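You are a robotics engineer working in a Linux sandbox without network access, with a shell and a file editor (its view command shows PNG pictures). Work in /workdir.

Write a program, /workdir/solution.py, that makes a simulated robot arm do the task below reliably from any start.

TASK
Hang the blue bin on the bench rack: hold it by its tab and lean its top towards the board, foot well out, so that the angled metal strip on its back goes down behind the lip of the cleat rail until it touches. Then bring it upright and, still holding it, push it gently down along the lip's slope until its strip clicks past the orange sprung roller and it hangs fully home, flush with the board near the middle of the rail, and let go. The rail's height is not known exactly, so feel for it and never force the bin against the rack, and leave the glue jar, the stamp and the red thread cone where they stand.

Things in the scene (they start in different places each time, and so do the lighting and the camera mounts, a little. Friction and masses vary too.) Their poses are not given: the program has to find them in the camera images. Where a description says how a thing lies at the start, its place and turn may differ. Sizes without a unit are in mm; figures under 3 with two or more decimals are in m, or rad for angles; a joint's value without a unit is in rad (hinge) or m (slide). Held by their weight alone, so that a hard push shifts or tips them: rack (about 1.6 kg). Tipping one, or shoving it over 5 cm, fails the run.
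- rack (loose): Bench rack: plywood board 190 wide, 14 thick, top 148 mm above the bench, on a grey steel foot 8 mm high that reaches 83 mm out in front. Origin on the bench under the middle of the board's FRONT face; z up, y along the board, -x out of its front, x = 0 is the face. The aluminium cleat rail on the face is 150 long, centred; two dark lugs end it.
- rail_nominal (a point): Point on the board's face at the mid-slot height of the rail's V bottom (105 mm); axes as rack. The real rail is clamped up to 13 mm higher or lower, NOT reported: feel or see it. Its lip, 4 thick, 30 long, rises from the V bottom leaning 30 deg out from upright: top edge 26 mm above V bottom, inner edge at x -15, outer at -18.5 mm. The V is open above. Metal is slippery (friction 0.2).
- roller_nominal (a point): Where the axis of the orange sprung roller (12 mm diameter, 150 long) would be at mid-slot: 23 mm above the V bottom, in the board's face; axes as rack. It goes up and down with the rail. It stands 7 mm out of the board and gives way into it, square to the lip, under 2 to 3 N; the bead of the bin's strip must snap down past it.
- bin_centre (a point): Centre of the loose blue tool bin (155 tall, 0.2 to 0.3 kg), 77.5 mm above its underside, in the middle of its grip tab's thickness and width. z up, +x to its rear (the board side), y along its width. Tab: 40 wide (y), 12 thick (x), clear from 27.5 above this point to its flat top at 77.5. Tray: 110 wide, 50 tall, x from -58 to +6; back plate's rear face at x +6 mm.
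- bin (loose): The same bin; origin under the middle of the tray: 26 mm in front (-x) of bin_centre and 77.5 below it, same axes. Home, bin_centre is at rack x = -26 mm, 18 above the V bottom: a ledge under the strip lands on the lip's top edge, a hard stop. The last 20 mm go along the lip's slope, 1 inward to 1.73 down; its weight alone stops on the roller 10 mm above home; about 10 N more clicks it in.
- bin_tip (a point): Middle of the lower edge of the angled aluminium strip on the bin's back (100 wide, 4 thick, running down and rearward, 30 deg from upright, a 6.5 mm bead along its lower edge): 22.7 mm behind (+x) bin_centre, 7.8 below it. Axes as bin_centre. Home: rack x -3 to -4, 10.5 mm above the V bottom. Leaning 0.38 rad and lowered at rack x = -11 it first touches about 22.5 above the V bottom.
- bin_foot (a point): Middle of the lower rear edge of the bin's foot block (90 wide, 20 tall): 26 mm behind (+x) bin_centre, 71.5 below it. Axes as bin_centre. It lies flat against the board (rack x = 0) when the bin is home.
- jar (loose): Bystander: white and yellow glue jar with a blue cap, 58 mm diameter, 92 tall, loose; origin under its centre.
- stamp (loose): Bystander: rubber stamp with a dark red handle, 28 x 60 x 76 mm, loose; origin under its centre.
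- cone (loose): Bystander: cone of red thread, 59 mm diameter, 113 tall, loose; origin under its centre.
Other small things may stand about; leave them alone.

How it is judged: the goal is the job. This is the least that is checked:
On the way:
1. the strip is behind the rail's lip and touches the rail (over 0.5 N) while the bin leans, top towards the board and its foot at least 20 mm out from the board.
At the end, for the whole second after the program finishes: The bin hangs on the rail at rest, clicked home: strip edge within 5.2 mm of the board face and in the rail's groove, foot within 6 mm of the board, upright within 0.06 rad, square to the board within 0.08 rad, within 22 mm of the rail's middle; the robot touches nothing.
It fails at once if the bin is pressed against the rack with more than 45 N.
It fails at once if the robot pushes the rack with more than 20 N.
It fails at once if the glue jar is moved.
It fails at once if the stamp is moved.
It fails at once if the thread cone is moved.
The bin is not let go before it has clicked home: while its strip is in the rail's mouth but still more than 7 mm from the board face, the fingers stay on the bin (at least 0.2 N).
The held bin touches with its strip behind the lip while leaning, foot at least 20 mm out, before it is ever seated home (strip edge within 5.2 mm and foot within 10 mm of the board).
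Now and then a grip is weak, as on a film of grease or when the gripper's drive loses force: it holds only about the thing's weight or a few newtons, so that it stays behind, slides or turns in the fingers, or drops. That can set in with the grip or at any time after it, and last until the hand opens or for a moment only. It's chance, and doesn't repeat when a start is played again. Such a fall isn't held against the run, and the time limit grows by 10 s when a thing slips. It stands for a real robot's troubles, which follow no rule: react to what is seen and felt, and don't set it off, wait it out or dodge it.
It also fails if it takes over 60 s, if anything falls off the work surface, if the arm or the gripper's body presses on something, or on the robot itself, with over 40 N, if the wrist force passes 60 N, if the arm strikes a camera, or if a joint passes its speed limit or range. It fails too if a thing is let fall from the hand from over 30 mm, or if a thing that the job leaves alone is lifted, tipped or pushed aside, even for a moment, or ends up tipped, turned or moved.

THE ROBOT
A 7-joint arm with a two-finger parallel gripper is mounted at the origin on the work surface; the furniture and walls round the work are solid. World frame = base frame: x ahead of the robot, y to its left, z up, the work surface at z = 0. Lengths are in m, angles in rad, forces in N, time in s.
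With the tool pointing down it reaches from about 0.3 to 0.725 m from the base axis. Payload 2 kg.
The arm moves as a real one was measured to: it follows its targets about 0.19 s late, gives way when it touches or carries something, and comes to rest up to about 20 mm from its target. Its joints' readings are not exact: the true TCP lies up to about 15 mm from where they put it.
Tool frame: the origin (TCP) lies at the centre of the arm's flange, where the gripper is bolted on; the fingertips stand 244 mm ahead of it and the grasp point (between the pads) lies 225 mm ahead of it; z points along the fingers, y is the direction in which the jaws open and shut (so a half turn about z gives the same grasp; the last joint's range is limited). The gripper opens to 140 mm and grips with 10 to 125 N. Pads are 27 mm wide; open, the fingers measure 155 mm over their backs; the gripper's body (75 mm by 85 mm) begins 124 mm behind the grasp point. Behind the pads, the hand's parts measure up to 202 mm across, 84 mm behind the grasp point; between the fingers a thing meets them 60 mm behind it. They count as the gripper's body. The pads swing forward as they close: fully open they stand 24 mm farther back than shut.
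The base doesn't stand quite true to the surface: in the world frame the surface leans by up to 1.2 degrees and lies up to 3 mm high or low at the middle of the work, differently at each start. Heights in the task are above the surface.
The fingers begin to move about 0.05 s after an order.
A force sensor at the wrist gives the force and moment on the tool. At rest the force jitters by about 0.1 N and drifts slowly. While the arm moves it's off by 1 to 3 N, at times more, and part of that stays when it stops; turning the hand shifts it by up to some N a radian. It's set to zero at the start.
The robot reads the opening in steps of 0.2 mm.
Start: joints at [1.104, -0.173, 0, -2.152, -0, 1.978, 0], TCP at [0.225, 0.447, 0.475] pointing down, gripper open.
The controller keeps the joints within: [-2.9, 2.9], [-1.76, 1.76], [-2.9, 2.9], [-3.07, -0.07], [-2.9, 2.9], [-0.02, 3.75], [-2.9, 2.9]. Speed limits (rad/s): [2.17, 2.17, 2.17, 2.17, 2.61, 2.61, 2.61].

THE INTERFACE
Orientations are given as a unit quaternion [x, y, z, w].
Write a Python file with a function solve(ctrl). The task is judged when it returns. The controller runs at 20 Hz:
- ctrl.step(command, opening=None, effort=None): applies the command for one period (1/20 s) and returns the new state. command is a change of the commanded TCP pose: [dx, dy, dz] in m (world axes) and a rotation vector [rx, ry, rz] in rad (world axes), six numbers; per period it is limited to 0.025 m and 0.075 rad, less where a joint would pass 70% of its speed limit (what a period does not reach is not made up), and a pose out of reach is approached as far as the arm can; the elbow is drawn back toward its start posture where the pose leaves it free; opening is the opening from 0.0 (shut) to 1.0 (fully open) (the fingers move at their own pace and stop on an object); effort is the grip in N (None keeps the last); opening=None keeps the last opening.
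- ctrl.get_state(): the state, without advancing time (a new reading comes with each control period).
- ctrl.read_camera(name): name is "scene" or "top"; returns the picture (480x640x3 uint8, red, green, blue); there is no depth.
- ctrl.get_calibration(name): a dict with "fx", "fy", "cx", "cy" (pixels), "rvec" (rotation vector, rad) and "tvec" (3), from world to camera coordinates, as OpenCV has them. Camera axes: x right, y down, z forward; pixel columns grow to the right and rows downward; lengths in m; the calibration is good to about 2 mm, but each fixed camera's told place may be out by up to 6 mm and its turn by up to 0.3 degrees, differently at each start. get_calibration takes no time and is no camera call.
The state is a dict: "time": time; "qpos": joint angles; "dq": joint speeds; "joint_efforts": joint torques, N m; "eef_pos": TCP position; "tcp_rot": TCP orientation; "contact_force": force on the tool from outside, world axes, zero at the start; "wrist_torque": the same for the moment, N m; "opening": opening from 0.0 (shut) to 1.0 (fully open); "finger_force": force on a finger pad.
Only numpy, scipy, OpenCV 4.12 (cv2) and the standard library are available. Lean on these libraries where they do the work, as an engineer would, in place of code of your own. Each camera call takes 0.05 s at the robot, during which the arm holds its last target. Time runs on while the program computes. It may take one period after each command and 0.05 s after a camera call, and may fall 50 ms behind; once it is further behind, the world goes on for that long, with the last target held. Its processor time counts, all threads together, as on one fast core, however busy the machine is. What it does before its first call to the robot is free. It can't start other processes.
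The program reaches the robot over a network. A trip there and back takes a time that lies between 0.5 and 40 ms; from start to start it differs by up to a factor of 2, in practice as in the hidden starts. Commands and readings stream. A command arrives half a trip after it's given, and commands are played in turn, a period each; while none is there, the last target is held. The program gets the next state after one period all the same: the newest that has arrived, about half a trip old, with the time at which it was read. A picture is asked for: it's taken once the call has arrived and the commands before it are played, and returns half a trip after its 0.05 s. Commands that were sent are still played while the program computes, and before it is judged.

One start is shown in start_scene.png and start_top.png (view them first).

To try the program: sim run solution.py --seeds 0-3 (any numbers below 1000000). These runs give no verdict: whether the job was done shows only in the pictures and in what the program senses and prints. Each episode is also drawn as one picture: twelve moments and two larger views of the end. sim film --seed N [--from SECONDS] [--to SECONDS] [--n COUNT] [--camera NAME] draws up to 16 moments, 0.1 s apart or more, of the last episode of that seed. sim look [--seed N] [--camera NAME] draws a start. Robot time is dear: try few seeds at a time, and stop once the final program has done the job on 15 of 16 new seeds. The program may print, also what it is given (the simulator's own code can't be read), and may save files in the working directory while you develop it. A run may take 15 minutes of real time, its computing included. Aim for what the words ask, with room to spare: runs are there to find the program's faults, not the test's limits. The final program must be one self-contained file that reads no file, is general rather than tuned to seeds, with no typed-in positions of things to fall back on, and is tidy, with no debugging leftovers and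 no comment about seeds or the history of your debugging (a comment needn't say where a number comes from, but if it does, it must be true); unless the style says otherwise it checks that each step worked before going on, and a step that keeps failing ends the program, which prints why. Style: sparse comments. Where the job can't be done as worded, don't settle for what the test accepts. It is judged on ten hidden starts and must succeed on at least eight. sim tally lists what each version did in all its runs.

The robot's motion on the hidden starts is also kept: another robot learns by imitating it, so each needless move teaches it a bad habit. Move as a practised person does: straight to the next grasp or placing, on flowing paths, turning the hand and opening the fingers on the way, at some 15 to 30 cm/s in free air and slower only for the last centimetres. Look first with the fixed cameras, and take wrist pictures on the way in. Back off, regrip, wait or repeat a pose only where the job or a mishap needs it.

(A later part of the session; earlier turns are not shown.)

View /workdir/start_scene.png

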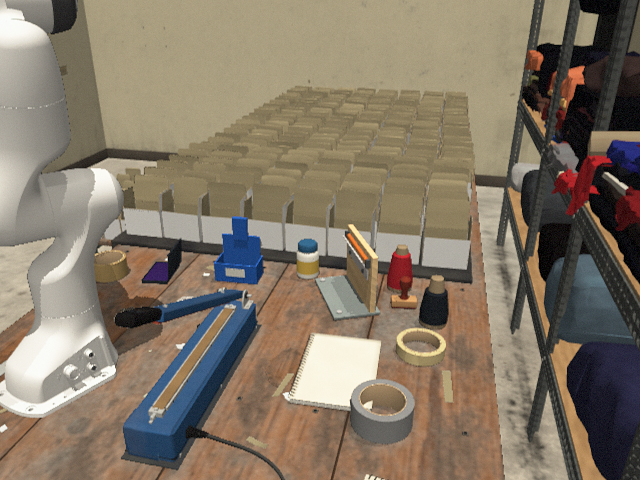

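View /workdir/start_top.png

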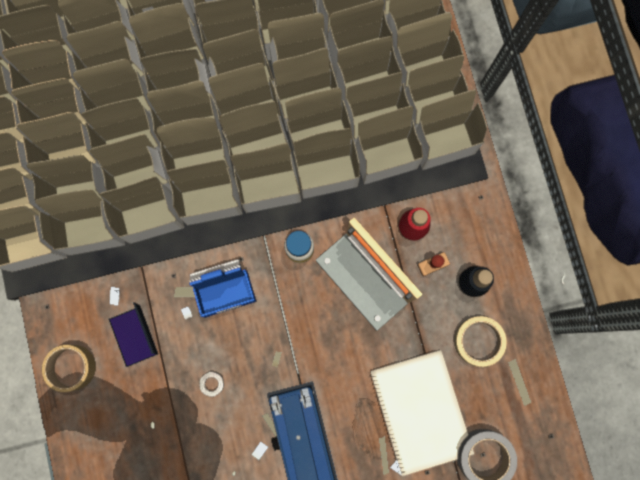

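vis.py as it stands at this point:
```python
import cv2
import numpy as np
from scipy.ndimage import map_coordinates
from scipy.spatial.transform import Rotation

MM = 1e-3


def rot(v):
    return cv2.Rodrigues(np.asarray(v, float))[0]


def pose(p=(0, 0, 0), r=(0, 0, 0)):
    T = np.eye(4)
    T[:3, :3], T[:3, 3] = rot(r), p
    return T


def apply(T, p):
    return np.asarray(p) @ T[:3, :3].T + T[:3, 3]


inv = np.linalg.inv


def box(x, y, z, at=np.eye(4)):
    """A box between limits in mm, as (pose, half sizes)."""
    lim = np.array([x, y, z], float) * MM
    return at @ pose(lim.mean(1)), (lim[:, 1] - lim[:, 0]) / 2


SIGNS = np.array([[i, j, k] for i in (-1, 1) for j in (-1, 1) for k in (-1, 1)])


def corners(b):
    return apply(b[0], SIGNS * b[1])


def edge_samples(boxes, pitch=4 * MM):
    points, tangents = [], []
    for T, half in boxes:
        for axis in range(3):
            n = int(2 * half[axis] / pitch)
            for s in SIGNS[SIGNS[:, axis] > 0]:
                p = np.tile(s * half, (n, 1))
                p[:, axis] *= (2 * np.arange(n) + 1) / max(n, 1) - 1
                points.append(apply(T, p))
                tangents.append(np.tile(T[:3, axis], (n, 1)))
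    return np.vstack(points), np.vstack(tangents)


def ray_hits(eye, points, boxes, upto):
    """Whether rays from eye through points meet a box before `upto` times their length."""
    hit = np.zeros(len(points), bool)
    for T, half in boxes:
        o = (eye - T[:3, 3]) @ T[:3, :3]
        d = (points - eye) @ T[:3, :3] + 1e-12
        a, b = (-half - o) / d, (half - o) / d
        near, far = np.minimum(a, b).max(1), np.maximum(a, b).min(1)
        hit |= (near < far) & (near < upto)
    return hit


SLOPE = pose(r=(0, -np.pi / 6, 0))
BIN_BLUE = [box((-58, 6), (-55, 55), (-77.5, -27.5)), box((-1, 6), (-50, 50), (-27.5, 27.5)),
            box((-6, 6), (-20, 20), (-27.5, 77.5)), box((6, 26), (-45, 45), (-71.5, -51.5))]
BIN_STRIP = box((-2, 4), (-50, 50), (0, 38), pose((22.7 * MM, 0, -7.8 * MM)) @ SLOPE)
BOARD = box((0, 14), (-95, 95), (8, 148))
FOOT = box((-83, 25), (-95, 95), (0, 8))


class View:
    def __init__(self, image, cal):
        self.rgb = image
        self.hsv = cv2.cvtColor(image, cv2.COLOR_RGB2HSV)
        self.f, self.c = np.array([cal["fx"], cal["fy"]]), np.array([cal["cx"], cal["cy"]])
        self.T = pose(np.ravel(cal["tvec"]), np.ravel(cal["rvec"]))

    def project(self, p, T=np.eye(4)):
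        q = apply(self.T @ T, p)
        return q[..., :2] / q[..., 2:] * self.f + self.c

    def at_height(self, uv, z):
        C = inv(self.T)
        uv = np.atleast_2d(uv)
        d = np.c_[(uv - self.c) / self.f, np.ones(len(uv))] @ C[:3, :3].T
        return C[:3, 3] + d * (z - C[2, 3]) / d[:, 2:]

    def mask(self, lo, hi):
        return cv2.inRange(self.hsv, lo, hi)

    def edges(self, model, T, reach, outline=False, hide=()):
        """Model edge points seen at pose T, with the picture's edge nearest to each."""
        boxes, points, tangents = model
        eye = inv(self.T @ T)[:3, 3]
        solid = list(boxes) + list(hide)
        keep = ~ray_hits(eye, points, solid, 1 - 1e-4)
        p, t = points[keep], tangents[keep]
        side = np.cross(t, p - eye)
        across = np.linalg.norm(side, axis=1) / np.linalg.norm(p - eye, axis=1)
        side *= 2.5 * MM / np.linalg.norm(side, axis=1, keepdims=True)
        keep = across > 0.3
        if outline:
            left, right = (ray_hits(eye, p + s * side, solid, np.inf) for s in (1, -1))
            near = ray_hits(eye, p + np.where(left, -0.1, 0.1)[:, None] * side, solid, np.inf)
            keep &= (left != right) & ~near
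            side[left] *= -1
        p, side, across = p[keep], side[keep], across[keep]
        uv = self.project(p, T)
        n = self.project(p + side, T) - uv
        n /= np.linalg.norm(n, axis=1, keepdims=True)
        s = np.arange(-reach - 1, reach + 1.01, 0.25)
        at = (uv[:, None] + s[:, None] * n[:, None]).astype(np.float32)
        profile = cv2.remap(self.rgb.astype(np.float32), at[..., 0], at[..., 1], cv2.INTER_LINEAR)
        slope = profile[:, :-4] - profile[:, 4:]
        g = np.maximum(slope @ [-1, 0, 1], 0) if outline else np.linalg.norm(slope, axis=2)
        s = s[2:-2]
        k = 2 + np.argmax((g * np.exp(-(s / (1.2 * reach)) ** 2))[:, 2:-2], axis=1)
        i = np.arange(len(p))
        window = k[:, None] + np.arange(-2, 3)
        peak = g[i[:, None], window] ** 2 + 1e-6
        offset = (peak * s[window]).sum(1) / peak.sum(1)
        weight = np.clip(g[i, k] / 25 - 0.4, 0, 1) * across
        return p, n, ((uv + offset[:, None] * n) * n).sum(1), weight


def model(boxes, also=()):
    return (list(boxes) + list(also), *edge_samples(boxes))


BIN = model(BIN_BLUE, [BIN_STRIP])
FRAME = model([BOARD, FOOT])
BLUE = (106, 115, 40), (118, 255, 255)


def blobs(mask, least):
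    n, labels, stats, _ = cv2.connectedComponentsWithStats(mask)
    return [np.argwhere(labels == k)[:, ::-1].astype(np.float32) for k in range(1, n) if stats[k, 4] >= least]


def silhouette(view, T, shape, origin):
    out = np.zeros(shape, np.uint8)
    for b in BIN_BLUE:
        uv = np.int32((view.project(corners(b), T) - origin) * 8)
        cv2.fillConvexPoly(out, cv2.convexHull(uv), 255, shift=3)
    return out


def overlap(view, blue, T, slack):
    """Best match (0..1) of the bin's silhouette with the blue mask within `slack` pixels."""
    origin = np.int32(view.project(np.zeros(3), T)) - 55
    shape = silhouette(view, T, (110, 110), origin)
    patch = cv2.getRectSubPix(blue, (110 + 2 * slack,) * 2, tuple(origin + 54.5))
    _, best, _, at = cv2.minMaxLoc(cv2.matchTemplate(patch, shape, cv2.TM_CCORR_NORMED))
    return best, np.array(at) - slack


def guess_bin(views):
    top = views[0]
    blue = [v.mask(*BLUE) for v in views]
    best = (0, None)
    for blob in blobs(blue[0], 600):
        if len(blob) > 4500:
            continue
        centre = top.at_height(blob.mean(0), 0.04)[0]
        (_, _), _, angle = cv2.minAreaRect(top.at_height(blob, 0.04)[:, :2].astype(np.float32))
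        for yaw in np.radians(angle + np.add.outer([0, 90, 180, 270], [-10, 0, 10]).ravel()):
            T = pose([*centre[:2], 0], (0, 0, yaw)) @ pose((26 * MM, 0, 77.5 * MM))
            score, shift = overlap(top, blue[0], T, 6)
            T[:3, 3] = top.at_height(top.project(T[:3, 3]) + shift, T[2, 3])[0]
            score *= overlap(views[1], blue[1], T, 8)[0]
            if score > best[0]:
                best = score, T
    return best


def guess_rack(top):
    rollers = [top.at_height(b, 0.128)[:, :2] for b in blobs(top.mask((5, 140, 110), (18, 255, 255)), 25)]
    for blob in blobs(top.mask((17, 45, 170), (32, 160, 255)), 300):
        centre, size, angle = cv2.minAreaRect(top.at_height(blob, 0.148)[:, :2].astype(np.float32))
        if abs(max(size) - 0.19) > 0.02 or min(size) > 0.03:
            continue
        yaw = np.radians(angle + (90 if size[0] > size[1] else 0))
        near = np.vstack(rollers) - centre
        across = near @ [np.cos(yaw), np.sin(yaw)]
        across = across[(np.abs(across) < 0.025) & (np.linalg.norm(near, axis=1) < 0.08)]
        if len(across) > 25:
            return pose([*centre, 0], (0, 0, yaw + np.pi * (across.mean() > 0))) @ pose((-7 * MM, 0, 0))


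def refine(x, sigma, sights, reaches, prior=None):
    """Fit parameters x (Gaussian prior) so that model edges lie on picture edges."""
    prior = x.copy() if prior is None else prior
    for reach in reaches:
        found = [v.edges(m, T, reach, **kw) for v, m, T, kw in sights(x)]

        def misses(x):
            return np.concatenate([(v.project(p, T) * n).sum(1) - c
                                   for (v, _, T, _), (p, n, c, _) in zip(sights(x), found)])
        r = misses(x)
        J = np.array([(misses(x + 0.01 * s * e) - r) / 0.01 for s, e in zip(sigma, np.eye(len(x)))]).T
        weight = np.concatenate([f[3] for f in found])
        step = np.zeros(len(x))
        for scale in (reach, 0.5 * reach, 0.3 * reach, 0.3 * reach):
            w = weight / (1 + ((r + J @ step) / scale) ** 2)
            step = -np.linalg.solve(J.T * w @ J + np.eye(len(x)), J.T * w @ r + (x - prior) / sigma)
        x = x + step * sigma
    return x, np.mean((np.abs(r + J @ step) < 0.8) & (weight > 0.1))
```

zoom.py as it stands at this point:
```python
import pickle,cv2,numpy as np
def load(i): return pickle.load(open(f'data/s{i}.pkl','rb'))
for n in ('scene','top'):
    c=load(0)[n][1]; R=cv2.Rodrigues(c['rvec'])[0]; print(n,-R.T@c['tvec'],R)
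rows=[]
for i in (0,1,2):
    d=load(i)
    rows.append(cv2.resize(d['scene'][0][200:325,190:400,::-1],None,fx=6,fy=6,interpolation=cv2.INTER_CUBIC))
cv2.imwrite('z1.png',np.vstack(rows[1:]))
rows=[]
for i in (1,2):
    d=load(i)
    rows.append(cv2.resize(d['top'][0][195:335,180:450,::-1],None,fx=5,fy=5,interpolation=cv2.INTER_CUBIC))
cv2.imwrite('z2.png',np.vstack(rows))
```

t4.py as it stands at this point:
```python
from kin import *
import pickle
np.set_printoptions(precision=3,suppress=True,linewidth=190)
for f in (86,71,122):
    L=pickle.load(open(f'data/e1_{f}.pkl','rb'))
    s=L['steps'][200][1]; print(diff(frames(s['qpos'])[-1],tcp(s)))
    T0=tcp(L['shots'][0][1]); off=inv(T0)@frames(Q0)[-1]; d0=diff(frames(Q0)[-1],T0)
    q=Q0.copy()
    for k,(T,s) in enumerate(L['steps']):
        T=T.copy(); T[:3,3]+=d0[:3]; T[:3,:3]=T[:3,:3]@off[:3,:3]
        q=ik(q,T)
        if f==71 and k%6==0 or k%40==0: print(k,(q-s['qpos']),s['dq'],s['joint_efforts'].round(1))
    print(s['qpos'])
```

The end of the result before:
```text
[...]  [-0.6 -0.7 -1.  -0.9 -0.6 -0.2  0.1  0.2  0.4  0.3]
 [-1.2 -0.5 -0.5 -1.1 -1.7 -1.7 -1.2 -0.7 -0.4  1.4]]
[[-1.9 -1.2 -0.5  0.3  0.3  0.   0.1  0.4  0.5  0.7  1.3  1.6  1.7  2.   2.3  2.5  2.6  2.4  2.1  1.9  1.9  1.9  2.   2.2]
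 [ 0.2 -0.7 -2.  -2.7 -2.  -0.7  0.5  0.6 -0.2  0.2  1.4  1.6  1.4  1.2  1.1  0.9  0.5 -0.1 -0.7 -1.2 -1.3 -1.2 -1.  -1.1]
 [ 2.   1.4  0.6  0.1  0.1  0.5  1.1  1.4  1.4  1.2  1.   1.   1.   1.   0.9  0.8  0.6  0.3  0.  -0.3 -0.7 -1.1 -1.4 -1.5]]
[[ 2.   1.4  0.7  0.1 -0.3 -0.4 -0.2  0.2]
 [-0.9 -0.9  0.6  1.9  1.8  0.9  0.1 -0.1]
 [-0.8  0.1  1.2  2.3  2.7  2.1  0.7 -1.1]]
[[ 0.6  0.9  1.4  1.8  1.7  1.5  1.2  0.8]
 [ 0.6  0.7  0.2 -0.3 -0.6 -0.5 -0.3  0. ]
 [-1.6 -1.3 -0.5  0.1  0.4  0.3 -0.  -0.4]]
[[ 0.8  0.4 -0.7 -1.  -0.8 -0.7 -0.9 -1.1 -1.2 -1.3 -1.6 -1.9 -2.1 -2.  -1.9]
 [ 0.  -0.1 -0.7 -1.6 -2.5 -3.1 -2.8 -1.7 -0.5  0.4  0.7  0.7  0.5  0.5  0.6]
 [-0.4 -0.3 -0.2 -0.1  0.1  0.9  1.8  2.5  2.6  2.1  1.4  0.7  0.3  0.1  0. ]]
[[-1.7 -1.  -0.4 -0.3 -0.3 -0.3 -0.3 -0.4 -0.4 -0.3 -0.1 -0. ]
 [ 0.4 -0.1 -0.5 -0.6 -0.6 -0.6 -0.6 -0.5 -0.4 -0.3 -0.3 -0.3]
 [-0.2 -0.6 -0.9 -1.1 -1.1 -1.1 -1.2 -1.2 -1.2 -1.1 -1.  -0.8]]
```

```bash
cd /workdir; sed -i 's/^LAG, GAIN.*/LAG, GAIN, TRIM_GAIN, UNSTICK, SOFT = 0.12, 1.0, 2.0, 3.0, 0.03/; /^MS=1/d; s/MS\*J/J/' p_arm.py
cat > p_vis.py <<'E'

# ---------------------------------------------------------------- shapes

SIGNS = np.array([[i, j, k] for i in (-1, 1) for j in (-1, 1) for k in (-1, 1)])


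def box(x, y, z, at=np.eye(4)):
    """A box between limits in mm, as (pose, half sizes)."""
    limits = mm(x, y, z)
    return at @ pose(limits.mean(1)), (limits[:, 1] - limits[:, 0]) / 2


def ray_hits(eye, points, boxes, upto):
    hit = np.zeros(len(points), bool)
    for T, half in boxes:
        o, d = (eye - T[:3, 3]) @ T[:3, :3], (points - eye) @ T[:3, :3] + 1e-12
        a, b = (-half - o) / d, (half - o) / d
        near, far = np.minimum(a, b).max(1), np.maximum(a, b).min(1)
        hit |= (near < far) & (near < upto)
    return hit


class Shape:
    """Boxes whose edges are looked for. With a colour only the outline is used; `hide` boxes only occlude."""

    def __init__(self, boxes, hide=(), colour=None):
        self.solid, self.colour = list(boxes) + list(hide), colour
        points, tangents = [], []
        for T, half in boxes:
            for axis in range(3):
                n = int(half[axis] / (2 * MM))
                for s in SIGNS[SIGNS[:, axis] > 0]:
                    p = np.tile(s * half, (n, 1))
                    p[:, axis] *= (2 * np.arange(n) + 1) / max(n, 1) - 1
                    points.append(apply(T, p))
                    tangents.append(np.tile(T[:3, axis], (n, 1)))
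        self.points, self.tangents = np.vstack(points), np.vstack(tangents)


# Colours: HSV range, and the RGB direction in which they stand out.
BLUE = (106, 115, 35), (118, 255, 255), (-1, 0, 1)
BLACK = (0, 0, 0), (180, 255, 42), (-0.5, -0.5, -0.5)
ORANGE = (5, 150, 110), (18, 255, 255)
PLYWOOD = (17, 45, 170), (32, 160, 255)
TEAL = (92, 90, 60), (106, 255, 255)

TIP = mm(22.7, 0, -7.8)
SLOPE = pose(r=(0, -np.pi / 6, 0))
BIN_BODY = [box((-58, 6), (-55, 55), (-77.5, -27.5)), box((0, 6), (-50, 50), (-27.5, 27.5)),
            box((-6, 6), (-20, 20), (-27.5, 77.5)), box((6, 26), (-45, 45), (-71.5, -51.5))]
STRIP = box((-2, 4), (-50, 50), (0, 38), pose(TIP) @ SLOPE)
BIN = Shape(BIN_BODY, [STRIP], BLUE)
HELD_BIN = Shape(BIN_BODY, [STRIP, box((-17, 17), (-19, 19), (36, 200))], BLUE)
BIN_CORNERS = np.vstack([apply(T, SIGNS * half) for T, half in BIN.solid])
BOARD = box((0, 14), (-95, 95), (8, 148))
FOOT = box((-83, 25), (-95, 95), (0, 8))
RACK = Shape([BOARD, FOOT])
RAIL = Shape([box((-4, 0), (-75, 75), (0, 30), SLOPE), box((-7, 0), (-75, 75), (18, 28)),
              box((-11, 0), (75, 83), (12, 32)), box((-11, 0), (-83, -75), (12, 32)),
              box((-4, 0), (-75, 75), (-24, 0))], [box((0, 14), (-95, 95), (-97, 30))])


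def fingers(gap):
    y, end = gap / MM / 2, 244 - 24 * (gap / 0.14) ** 2
    return Shape([box((-13.5, 13.5), sorted((s * y, s * (y + 9))), (end - 62, end)) for s in (-1, 1)],
                 [box((-19, 19), sorted((s * (y - 5), s * (y + 30))), (100, end - 55)) for s in (-1, 1)], BLACK)


# ---------------------------------------------------------------- seeing

class View:
    """A picture and its camera."""

    def __init__(self, image, calibration, correction=np.eye(4)):
        self.rgb, self.hsv = image.astype(np.float32), cv2.cvtColor(image, cv2.COLOR_RGB2HSV)
        self.f = np.array([calibration["fx"], calibration["fy"]])
        self.c = np.array([calibration["cx"], calibration["cy"]])
        self.T = correction @ pose(np.ravel(calibration["tvec"]), np.ravel(calibration["rvec"]))

    def project(self, p, T):
        q = apply(self.T @ T, p)
        return q[..., :2] / q[..., 2:] * self.f + self.c

    def at_height(self, uv, z):
        C, uv = inv(self.T), np.atleast_2d(uv)
        d = np.c_[(uv - self.c) / self.f, np.ones(len(uv))] @ C[:3, :3].T
        return C[:3, 3] + d * (z - C[2, 3]) / d[:, 2:]

    def mask(self, colour):
        return cv2.inRange(self.hsv, colour[0], colour[1])

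    def blobs(self, colour, least):
        n, labels, stats, _ = cv2.connectedComponentsWithStats(self.mask(colour))
        return [np.argwhere(labels == k)[:, ::-1] for k in range(1, n) if stats[k, 4] >= least]

    def visible(self, shape, T):
        """Visible edge points of a shape, their pixels and their (outward) normals."""
        eye = inv(self.T @ T)[:3, 3]
        p = shape.points
        side = np.cross(shape.tangents, p - eye)
        keep = (norm(side, axis=1) > 0.3 * norm(eye)) & ~ray_hits(eye, p, shape.solid, 1 - 1e-4)
        p, side = p[keep], 2.5 * MM * side[keep] / norm(side[keep], axis=1, keepdims=True)
        if shape.colour:
            side[ray_hits(eye, p + 0.1 * side, shape.solid, np.inf)] *= -1
            keep = ~(ray_hits(eye, p + 0.1 * side, shape.solid, np.inf) | ray_hits(eye, p + side, shape.solid, np.inf))
            p, side = p[keep], side[keep]
        uv = self.project(p, T)
        n = self.project(p + side, T) - uv
        return p, uv, n / norm(n, axis=1, keepdims=True)

    def search(self, shape, T, slack):
        """The share of the outline that fits the shape's colour at the best pixel shift, and that shift."""
        _, uv, n = self.visible(shape, T)
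        grid = np.mgrid[-slack:slack + 1, -slack:slack + 1].reshape(2, -1).T
        at, mask = uv + grid[:, None], self.mask(shape.colour)
        inside, outside = (cv2.remap(mask, np.float32(at + s * n), None, cv2.INTER_LINEAR) / 255 for s in (-1.5, 1.5))
        score = (inside * (1 - outside)).mean(1)
        return score.max(), grid[np.argmax(score - 1e-3 * norm(grid, axis=1))]

    def shifted(self, T, point, shift):
        """Pose T moved across the line of sight so that `point` shifts by so many pixels."""
        depth = apply(self.T @ T, point)[2]
        return pose(np.r_[shift / self.f * depth, 0] @ self.T[:3, :3]) @ T

    def edges(self, shape, T, reach):
        """For visible edge points: the line of the nearest picture edge (normal, offset) and a weight."""
        p, uv, n = self.visible(shape, T)
        s = np.arange(-reach - 1, reach + 1.01, 0.25)
        profile = cv2.remap(self.rgb, np.float32(uv[:, None] + s[:, None] * n[:, None]), None, cv2.INTER_LINEAR)
        slope, s = profile[:, :-4] - profile[:, 4:], s[2:-2]
        strength = np.maximum(slope @ shape.colour[2], 0) if shape.colour else norm(slope, axis=2)
        k = 2 + np.argmax((strength * np.exp(-(s / (1.2 * reach)) ** 2))[:, 2:-2], axis=1)
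        window = k[:, None] + np.arange(-2, 3)
        peak = np.take_along_axis(strength, window, 1) + 1e-3
        offset = (peak ** 2 * s[window]).sum(1) / (peak ** 2).sum(1)
        return p, n, (uv * n).sum(1) + offset, np.clip(peak[:, 2] / 25 - 0.4, 0, 1)


def fit(sights, sigma, reaches, start=None):
    """Parameters x (prior: zero, sigma) that lay each (view, shape, pose) of sights(x) on the picture's edges.

    Also returns, for each sight, the share of its edge points that fit.
    """
    sigma = np.array(sigma, float)
    x = np.zeros(len(sigma)) if start is None else np.array(start, float)
    for reach in reaches:
        found = [view.edges(shape, T, reach) for view, shape, T in sights(x)]

        def misses(x):
            return np.concatenate([(view.project(p, T) * n).sum(1) - c
                                   for (view, _, T), (p, n, c, _) in zip(sights(x), found)])

        r, weight, step = misses(x), np.concatenate([f[3] for f in found]), np.zeros(len(x))
        J = np.array([(misses(x + 0.01 * d) - r) / 0.01 for d in np.diag(sigma)]).T
        for scale in reach * np.array([1, 0.5, 0.3, 0.3]):
            w = weight / (1 + ((r + J @ step) / scale) ** 2)
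            step = -np.linalg.solve(J.T * w @ J + np.eye(len(x)), J.T * w @ r + x / sigma)
        x = x + step * sigma
    good = (np.abs(r + J @ step) < 0.8) & (weight > 0.1)
    return x, [g.mean() for g in np.split(good, np.cumsum([len(f[0]) for f in found])[:-1])]


def guess_bin(top, scene):
    best = 0.0, None
    for blob in top.blobs(BLUE, 600):
        centre, size, angle = cv2.minAreaRect(np.float32(top.at_height(blob, 0.05)[:, :2]))
        if not 0.09 < max(size) < 0.16:
            continue
        for yaw in np.radians(angle + np.add.outer([0, 90, 180, 270], [-8, 0, 8]).ravel()):
            T = pose((*centre, 0), (0, 0, yaw)) @ pose(mm(26, 0, 77.5))
            score, shift = top.search(BIN, T, 6)
            T = top.shifted(T, np.zeros(3), shift)
            score *= scene.search(BIN, T, 7)[0]
            if score > best[0]:
                best = score, T
    if best[0] < 0.2:
        raise Mishap("no standing bin is seen")
    return best[1]


def guess_rack(top):
    orange = top.at_height(np.argwhere(top.mask(ORANGE))[:, ::-1], 0.128)[:, :2]
    for blob in top.blobs(PLYWOOD, 300):
        centre, size, angle = cv2.minAreaRect(np.float32(top.at_height(blob, 0.148)[:, :2]))
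        if abs(max(size) - 0.19) < 0.02 and min(size) < 0.035:
            yaw = np.radians(angle + 90 * (size[0] > size[1]))
            across = (orange - centre) @ [np.cos(yaw), np.sin(yaw)]
            across = across[(np.abs(across) < 0.025) & (norm(orange - centre, axis=1) < 0.08)]
            if len(across) > 25:
                return pose((*centre, 0), (0, 0, yaw + np.pi * (across.mean() > 0))) @ pose(mm(-7, 0, 0))
    raise Mishap("the rack is not seen")


def survey(top, scene):
    """Bin, rack and both cameras' corrections, fitted together with the bench's lean."""
    bin0, rack0 = guess_bin(top, scene), guess_rack(top)
    middle = pose((bin0[:3, 3] + rack0[:3, 3]) * (0.5, 0.5, 0))

    def unpack(x):
        bench = middle @ pose((0, 0, x[0]), (x[1], x[2], 0)) @ inv(middle)
        return (bench @ bin0 @ pose((x[3], x[4], 0), (0, 0, x[5])), bench @ rack0 @ pose((x[6], x[7], 0), (0, 0, x[8])),
                [pose(x[9:12], x[12:15]), pose(x[15:18], x[18:21])])

    def sights(x):
        at_bin, at_rack, corrections = unpack(x)
        return [(view, shape, inv(view.T) @ C @ view.T @ T)
                for view, C in zip((top, scene), corrections) for shape, T in ((BIN, at_bin), (RACK, at_rack))]

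    sigma = [0.002, 0.01, 0.01, 0.02, 0.02, 0.2, 0.02, 0.02, 0.1] + 2 * ([0.003] * 3 + [0.002] * 3)
    x, shares = fit(sights, sigma, (7, 6, 5, 4, 3, 2, 1.5, 1.5))
    note('survey', shares)
    if min(shares) < 0.5:
        raise Mishap("the bin and the rack do not fit the pictures")
    return unpack(x)


def rail_height(scene, rack):
    """Height of the V bottom: first from the roller's far end, then from the rail's edges."""
    orange = np.argwhere(scene.mask(ORANGE))[:, ::-1]
    axis = scene.project([mm(-3, y, z) for y in range(-75, 76, 5) for z in range(115, 142, 5)], rack)
    rows = np.sort(orange[norm(orange[:, None] - axis, axis=2).min(1) < 3, 1])
    if len(rows) < 15:
        raise Mishap("the roller is not seen")
    heights = np.arange(92, 118.1, 0.5)
    tops = np.min([scene.project([mm(-2, y, h + 28) for h in heights], rack)[:, 1] for y in (-75, 75)], axis=0)
    h = heights[np.argmin(np.abs(tops - rows[1] + 0.5))] * MM
    x, _ = fit(lambda x: [(scene, RAIL, rack @ pose((0, 0, h + x[0])))], [2 * MM], (1.25, 1, 1))
    return np.clip(h + x[0], 92 * MM, 118 * MM)


def find_jars(top):
    circles = [cv2.minEnclosingCircle(np.float32(top.at_height(b, 0.092)[:, :2])) for b in top.blobs(TEAL, 200)]
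    return [np.array(centre) for centre, radius in circles if 0.018 < radius < 0.032]

E
cat > p_job.py <<'E'

# ---------------------------------------------------------------- the job

GRIP_HEIGHT = (244 + 41) * MM
OPEN, LOOSE, GRIP_FORCE = 60 / 140, 32 / 140, 60
HOVER, ENTRY, TOUCH, HOME = mm(-23, 0, 44), mm(-9.5, 0, 33), mm(-9.5, 0, 21.5), mm(-3.3, 0, 10.2)
UP = np.array([0, 0, 1.0])


def hand_yaw(T):
    """The hand's yaw, counted so that the last joint stays within half a turn of its middle."""
    bearing = np.arctan2(T[1, 3], T[0, 3])
    return bearing - wrap(bearing - yaw_of(T))


def steering(A, B, turn):
    """A function for poses from A to B, given the place and the shares of the turn and of the tilt made."""
    tilt = rotvec(rot(-turn * UP) @ B[:3, :3] @ A[:3, :3].T)

    def at(place, turned, tilted):
        T = pose(place)
        T[:3, :3] = rot(turn * turned * UP) @ rot(tilt * tilted) @ A[:3, :3]
        return T
    return at


class Job:
    def __init__(self, ctrl):
        self.ctrl, self.arm = ctrl, Arm(ctrl)
        self.corrections = dict(top=np.eye(4), scene=np.eye(4))
        top, scene = self.look("top"), self.look("scene")
        self.bin, self.rack, corrections = survey(top, scene)
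        self.corrections = dict(zip(("top", "scene"), corrections))
        top.T, scene.T = corrections[0] @ top.T, corrections[1] @ scene.T
        self.rail = self.rack @ pose(rail_height(scene, self.rack) * UP)
        self.jars = find_jars(top)
        self.error = np.zeros(3)
        self.lean = self.best_lean()
        note('rack', self.rack[:3,3]*1e3, yaw_of(self.rack), 'h', (inv(self.rack)@self.rail)[2,3]*1e3, 'bin', self.bin[:3,3]*1e3, yaw_of(self.bin), 'jars', self.jars, 'lean', self.lean)

    def look(self, name):
        """A picture, with the pose read for the TCP when it was taken."""
        arm = self.arm
        t0, before = arm.time, arm.tcp
        image = self.ctrl.read_camera(name)
        arm.read(self.ctrl.get_state())
        view = View(image, self.ctrl.get_calibration(name), self.corrections[name])
        share = np.clip(1 - 0.03 / max(arm.time - t0, DT), 0, 1)
        view.tcp = moved(before, share * between(before, arm.tcp))
        return view

    def placed(self, tip, lean):
        """The bin's pose with its strip's edge at `tip`, measured from the V bottom."""
        return self.rail @ pose(tip, (0, lean, 0)) @ pose(-TIP)

    def tip(self):
        return apply(inv(self.rail) @ self.arm.tcp @ inv(self.grip), TIP)

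    def best_lean(self):
        """The largest lean that leaves the elbow some bend."""
        for lean in np.arange(0.37, 0.29, -0.01):
            T = self.placed(HOVER, lean)
            wrist = apply(T, (GRIP_HEIGHT + 0.107) * UP) - 0.333 * UP
            outward = np.cross(T[:3, 2], np.cross(wrist, T[:3, 2]))
            if norm(wrist - 0.088 * outward / norm(outward)) < 0.7:
                break
        return lean

    def go(self, path, duration):
        for _ in self.arm.follow(path, duration):
            pass

    def hold(self, duration):
        goal = self.arm.goal
        for _ in range(round(duration / DT)):
            self.arm.step(lambda t: goal)

    def choose_grip(self):
        """The TCP's pose in the bin's frame: of the two ways round, the one with less turning."""
        def cost(grip):
            poses = self.arm.goal, self.bin @ grip, self.placed(HOVER, 0) @ grip
            yaws = np.array([hand_yaw(T) for T in poses])
            last_joint = np.abs([np.arctan2(T[1, 3], T[0, 3]) for T in poses] - yaws)[1:].max()
            return np.abs(np.diff(yaws)) @ (0.7, 1) + 100 * max(last_joint - 2.6, 0)
        return min((pose(GRIP_HEIGHT * UP, s * np.pi / 2 * UP) @ pose(r=(np.pi, 0, 0)) for s in (-1, 1)), key=cost)

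    def find_hand(self):
        """Where the fingers are seen, less where the joints put them."""
        view, shape = self.look("scene"), fingers(self.arm.gap)
        T = pose(self.error) @ view.tcp
        score, shift = view.search(shape, T, 9)
        start = (view.shifted(T, 0.22 * UP, shift) - view.tcp)[:3, 3]
        x, shares = fit(lambda x: [(view, shape, pose(x) @ view.tcp)], mm(6, 6, 4), (2, 1.5), start)
        note('hand', x*1e3, score, shares)
        return x if shares[0] > 0.5 and norm(x) < 0.03 else self.error

    def pick(self):
        arm, grip = self.arm, self.choose_grip()
        A, B = arm.goal, pose(-self.error) @ self.bin @ grip
        turn = hand_yaw(B) - hand_yaw(A)
        at, way = steering(A, B, turn), (B - A)[:3, 3]
        across, down = max(norm(way[:2]) / 0.21, abs(turn) / 0.85, 0.8), 1.5
        total = across + down - 0.55
        level, fix, fixed_at = across / total, np.zeros(3), None

        def path(u):
            flat = ease(u, 0, level)
            place = A[:3, 3] + way * (flat, flat, ease(u, 1 - down / total, 1))
            return at(place + (fix * ease(u, fixed_at, fixed_at + 0.55 / total) if fixed_at else 0), flat, flat)

        arm.opening, arm.effort = OPEN, GRIP_FORCE
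        for u in arm.follow(path, total):
            if not fixed_at and u > level - 0.2 / total:
                error = self.find_hand()
                fix, self.error, fixed_at = self.error - error, error, u + 0.25 / total
        self.grip = inv(self.bin) @ arm.goal
        note('at grasp', between(arm.tcp, arm.goal)*1e3)
        arm.opening = 0.0
        for _ in range(20):
            gap = arm.gap
            self.hold(DT)
            if arm.gap < 20 * MM and abs(gap - arm.gap) < 0.3 * MM:
                break
        note('closed', arm.gap*1e3, arm.state['finger_force'])
        if not 8 * MM < arm.gap < 15 * MM:
            raise Mishap("the fingers did not close on the tab")

    def clearance(self, T):
        """The bin's distance from the rack and the jar."""
        p = apply(T, np.vstack([BIN.points[::3], BIN_CORNERS]))
        gaps = [np.hypot(np.maximum(norm(p[:, :2] - jar, axis=1) - 0.029, 0),
                         np.maximum(apply(inv(self.rack), p)[:, 2] - 0.092, 0)).min() for jar in self.jars]
        for frame, (B, half) in ((self.rack, BOARD), (self.rack, FOOT), (self.rail, box((-19, 0), (-83, 83), (-24, 27)))):
            gaps.append(norm(np.maximum(np.abs(apply(inv(frame @ B), p)) - half, 0), axis=1).min())
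        return min(gaps)

    def route(self, A, B, turn):
        """The lowest arc for the bin from the bench at A to the rack at B that keeps clear, and its duration."""
        at, a, b = steering(A, B, turn), A[:3, 3], B[:3, 3]
        front = b - 0.06 * self.rack[:3, 0]

        def arc(height, wait):
            def path(u):
                place = bezier([a, front, b], ease(u, wait, 1 - wait / 3))
                place[2] = a[2] + height * ease(u, 0, 0.36) + (b[2] - a[2] - height) * ease(u, 0.6, 1)
                return at(place, ease(u, wait, 0.88), ease(u, 0.4, 1))
            return path, max(norm(b - a) / 0.17 / (1 - wait), abs(turn) / 0.85 / (0.88 - wait), 2.0)

        margin = min(14 * MM, 0.9 * self.clearance(A))
        for height, wait in ((0.06, 0.06), (0.09, 0.08), (0.11, 0.1), (0.115, 0.17), (0.125, 0.25)):
            path, duration = arc(height, wait)
            if self.jars and all(self.clearance(path(u)) > margin for u in np.linspace(0.1, 0.94, 22)):
                break
        note('route', height, wait, duration, margin)
        return path, duration

    def plan_carry(self):
        grip = self.choose_grip()
        turn = hand_yaw(self.placed(HOVER, 0) @ grip) - hand_yaw(self.bin @ grip)
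        return self.route(self.bin, self.placed(HOVER, self.lean), turn)

    def check_hold(self):
        if self.arm.gap < 6 * MM:
            raise Mishap("the bin has left the fingers")

    def carry(self, path, duration):
        arm, first = self.arm, self.grip
        last = inv(self.bin) @ pose(self.error) @ self.bin @ first
        arm.load = 2.5
        for _ in arm.follow(lambda u: pose(-self.error) @ path(u) @ last, duration):
            self.check_hold()
        self.grip = inv(path(1)) @ arm.goal

    def find_held_bin(self):
        """The bin's pose in the hand's frame as both cameras see it."""
        top, scene = self.look("top"), self.look("scene")
        held = inv(self.grip)
        T = scene.tcp @ held
        score, shift = scene.search(HELD_BIN, T, 10)
        start = np.r_[(inv(T) @ scene.shifted(T, np.zeros(3), shift))[:3, 3], 0, 0, 0]
        x, shares = fit(lambda x: [(v, HELD_BIN, v.tcp @ held @ pose(x[:3], x[3:])) for v in (top, scene)],
                        [0.01] * 3 + [0.04] * 3, (4, 3, 2, 1.5, 1.5), start)
        note('held', x*1e3, score, shares)
        if shares[1] < 0.6:
            raise Mishap("the bin is not seen in the hand")
        self.grip = inv(held @ pose(x[:3], x[3:]))
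        note('  tip', self.tip()*1e3, rotvec((inv(self.rail) @ self.arm.tcp @ inv(self.grip))[:3,:3]))

    def lower_to_touch(self):
        arm = self.arm
        A = arm.goal @ inv(self.grip)
        start, tilt = apply(inv(self.rail) @ A, TIP), rotvec((inv(self.rail) @ A)[:3, :3])
        self.lean = np.clip(tilt[1], 0.31, 0.42)
        side = np.clip(start[1], -6 * MM, 6 * MM)
        duration, speed = 3.0, 0.018

        def path(u):
            t = u * duration
            place = start + ease(t, 0, 0.8) * (ENTRY + (0, side, 0) - start + speed * 0.4 * UP)
            place = place - speed * max(t - 0.4, 0) * UP
            turned = tilt + ease(t, 0, 0.8) * ((0, self.lean, 0) - tilt)
            return self.rail @ pose(place, turned) @ pose(-TIP) @ self.grip

        forces = []
        for u in arm.follow(path, duration):
            self.check_hold()
            forces.append(arm.force)
            self.zero = np.median(forces[-12:-2] or forces, axis=0)
            if u * duration > 0.7 and self.felt()[2] > 1.5:
                break
            if self.tip()[2] < TOUCH[2] - 7 * MM:
                raise Mishap("the strip went past the rail's mouth without touching")
        miss = self.tip() - TOUCH
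        note('touch', self.tip()*1e3, self.felt())
        if abs(miss[0]) > 5 * MM or abs(miss[2]) > 6 * MM:
            raise Mishap("the strip touched outside the rail's mouth")

    def felt(self):
        return (self.arm.force - self.zero) @ self.rail[:3, :3]

    def press(self, push, lean):
        """One period of bearing down with `push` newtons, giving way to the rail, at the pitch lean(time)."""
        arm, now = self.arm, self.arm.time
        self.check_hold()
        speed = np.clip((self.felt() - push * np.array([-0.2, 0, 1])) * mm(2, 0, 2.5), -0.02, 0.02)
        tip = apply(inv(self.rail) @ arm.goal @ inv(self.grip), TIP) + speed * DT
        arm.step(lambda t: self.placed(tip + speed * t, lean(now + t)) @ self.grip, apply(self.rail, self.tip()))

    def bring_upright(self):
        start, duration = self.arm.time + 0.2, 1.6
        while self.arm.time < start + duration:
            self.press(3.0, lambda t: self.lean + (0.01 - self.lean) * ease(t, start, start + duration))
        note('upright', self.tip()*1e3, self.felt())

    def push_home(self):
        heights = []
        for _ in range(100):
            self.press(18.0, lambda t: 0.01)
            heights.append(self.tip()[2])
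            if len(heights) > 6 and self.felt()[2] > 15 and heights[-6] - heights[-1] < 0.5 * MM:
                break
        note('pushed', self.tip()*1e3, self.felt())
        self.find_held_bin()

    def let_go(self):
        arm = self.arm
        A = arm.goal
        way = between(A, arm.tcp)
        self.go(lambda u: moved(A, way * ease(u)), 0.3)
        arm.opening, arm.load = LOOSE, 0.0
        self.hold(0.25)
        A = arm.goal
        self.go(lambda u: pose(0.075 * ease(u) * self.rack[:3, 2]) @ A, 0.8)
        self.grip = inv(self.placed(HOME, 0)) @ arm.tcp
        self.find_held_bin()


def solve(ctrl):
    try:
        job = Job(ctrl)
        plan = job.plan_carry()
        job.pick()
        job.carry(*plan)
        job.find_held_bin()
        job.lower_to_touch()
        job.bring_upright()
        job.push_home()
        job.let_go()
    except Mishap as why:
        print("Stopped:", why)
E
cat > p_dev.py <<'E'

import pickle, traceback
np.set_printoptions(precision=2, suppress=True, linewidth=200)
LOG = dict(steps=[], shots=[], notes=[])
CT = [None]
def note(*a):
    t = CT[0].get_state()['time'] if CT[0] else 0
    LOG['notes'].append((t, a)); print('%.2f' % t, *[np.round(x, 2) if isinstance(x, (float, list)) else x for x in a])
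_step, _look, _init, _solve = Arm.step, Job.look, Job.__init__, solve
def step(self, *a, **k):
    _step(self, *a, **k); j = LOG['job']
    LOG['steps'].append(dict(self.state, goal=self.goal, cmd=self.command, tcp=self.tcp, grip=getattr(j, 'grip', None), zero=getattr(j, 'zero', None), rail=getattr(j, 'rail', None)))
def look(self, name):
    s0 = self.arm.state; v = _look(self, name)
    LOG['shots'].append(dict(name=name, img=v.rgb.astype(np.uint8), cal=self.ctrl.get_calibration(name), T=v.T, tcp=v.tcp, s0=s0, s1=self.arm.state)); return v
def init(self, ctrl):
    LOG['job'] = self; _init(self, ctrl)
Arm.step, Job.look, Job.__init__ = step, look, init
def solve(ctrl):
    CT[0] = ctrl
    key = 'k%d' % int(abs(ctrl.get_calibration('top')['tvec'][0]) * 1e6 % 10000)
    print('log', key)
    try:
        _solve(ctrl)
    except Exception:
        print(traceback.format_exc()); raise
    finally:
        j = LOG.pop('job'); LOG['vars'] = {k: v for k, v in vars(j).items() if isinstance(v, (np.ndarray, list, dict, float))}
        pickle.dump(LOG, open('data/%s.pkl' % key, 'wb'))
E
cat > build.sh <<'E'
cat p_head.py p_vis.py p_arm.py p_job.py > lib.py; cat lib.py p_dev.py > dev.py
E
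sh build.sh
cat > t9.py <<'E'
from dev import *
import time
for i in range(8):
    d=pickle.load(open(f'data/s{i}.pkl','rb'))
    class C:
        get_state=lambda s:d['state']
        read_camera=lambda s,n:d[n][0]
        get_calibration=lambda s,n:d[n][1]
    t=time.process_time(); j=Job(C()); t1=time.process_time(); j.plan_carry(); print(t1-t,time.process_time()-t1)
for f in (86,71,122):
    L=pickle.load(open(f'data/e1_{f}.pkl','rb'))
    t,d_s,d=L['shots'][1]; d['state']=d_s
    j.arm=Arm(C()); j.corrections['scene']=L['cams'][1]@inv(View(*d['scene']).T); t=time.process_time(); j.find_hand(); print(time.process_time()-t)
E
python3 t9.py
```

```text
0.00 survey [1.   0.92 0.85 0.93]
0.00 rack [ 497.66 -367.67   -2.25] -1.19 h 114.22 bin [442.63 -85.96  78.77] 0.31 jars [[ 0.54 -0.14]] lean 0.37
0.00 route 0.09 0.08 2.21 0.01
0.18006228800000013 0.006621774999999941
0.00 survey [0.97 0.96 0.84 0.92]
0.00 rack [ 472.95 -323.75    0.51] -0.63 h 101.9 bin [441.62 -71.78  77.73] 0.97 jars [[ 0.51 -0.19]] lean 0.37
0.00 route 0.09 0.08 2.35 0.01
0.15207747399999993 0.007355275999999966
0.00 survey [0.95 1.   0.9  0.88]
0.00 rack [ 496.62 -414.75   -3.62] -1.15 h 111.23 bin [ 457.4  -122.39   78.58] 2.01 jars [[ 0.53 -0.22]] lean 0.37
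0.00 route 0.12 0.25 5.88 0.01
0.14477180600000006 0.006585555000000021
0.00 survey [0.98 1.   0.94 0.83]
0.00 rack [ 472.91 -398.41   -3.44] -0.85 h 95.14 bin [460.59 -98.56  74.81] -0.17 jars [[ 0.52 -0.22]] lean 0.37
0.00 route 0.06 0.06 2.0 0.01
0.13688311399999997 0.003930693000000041
0.00 survey [0.95 1.   0.96 0.84]
0.00 rack [ 469.32 -382.92    0.35] -1.15 h 110.12 bin [440.2  -39.73  75.32] 0.44 jars [[ 0.51 -0.15]] lean 0.37
0.00 route 0.09 0.08 2.34 0.01
0.132168324 0.007280314999999815
0.00 survey [1.   0.99 0.94 0.94]
0.00 rack [ 470.83 -402.98   -5.21] -1.07 h 117.15 bin [ 483.24 -127.82   75.78] -0.18 jars [[ 0.52 -0.24]] lean 0.37
0.00 route 0.11 0.1 2.0 0.01
0.12804230400000005 0.006003134999999826
0.00 survey [1.   0.97 0.97 0.93]
0.00 rack [ 495.15 -385.9    -1.31] -0.97 h 118.0 bin [458.45 -37.44  77.98] -0.47 jars [[ 0.5  -0.17]] lean 0.37
0.00 route 0.11 0.1 2.16 0.01
0.12746412100000004 0.006094663999999916
0.00 survey [1.   0.99 0.8  0.93]
0.00 rack [ 458.61 -335.01   -5.11] -0.92 h 116.77 bin [440.86 -83.41  76.81] 0.05 jars [[ 0.52 -0.15]] lean 0.37
0.00 route 0.09 0.08 2.0 0.01
0.12703533900000008 0.006726805000000002
0.00 hand [-5.17  3.27 -4.19] 0.55 [0.82]
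0.006564304999999937
0.00 hand [-8.45  7.86 -2.99] 0.95 [0.95]
0.005491734000000026
0.00 hand [-6.53  6.76 -1.17] 0.85 [0.68]
0.0061772769999999255
```

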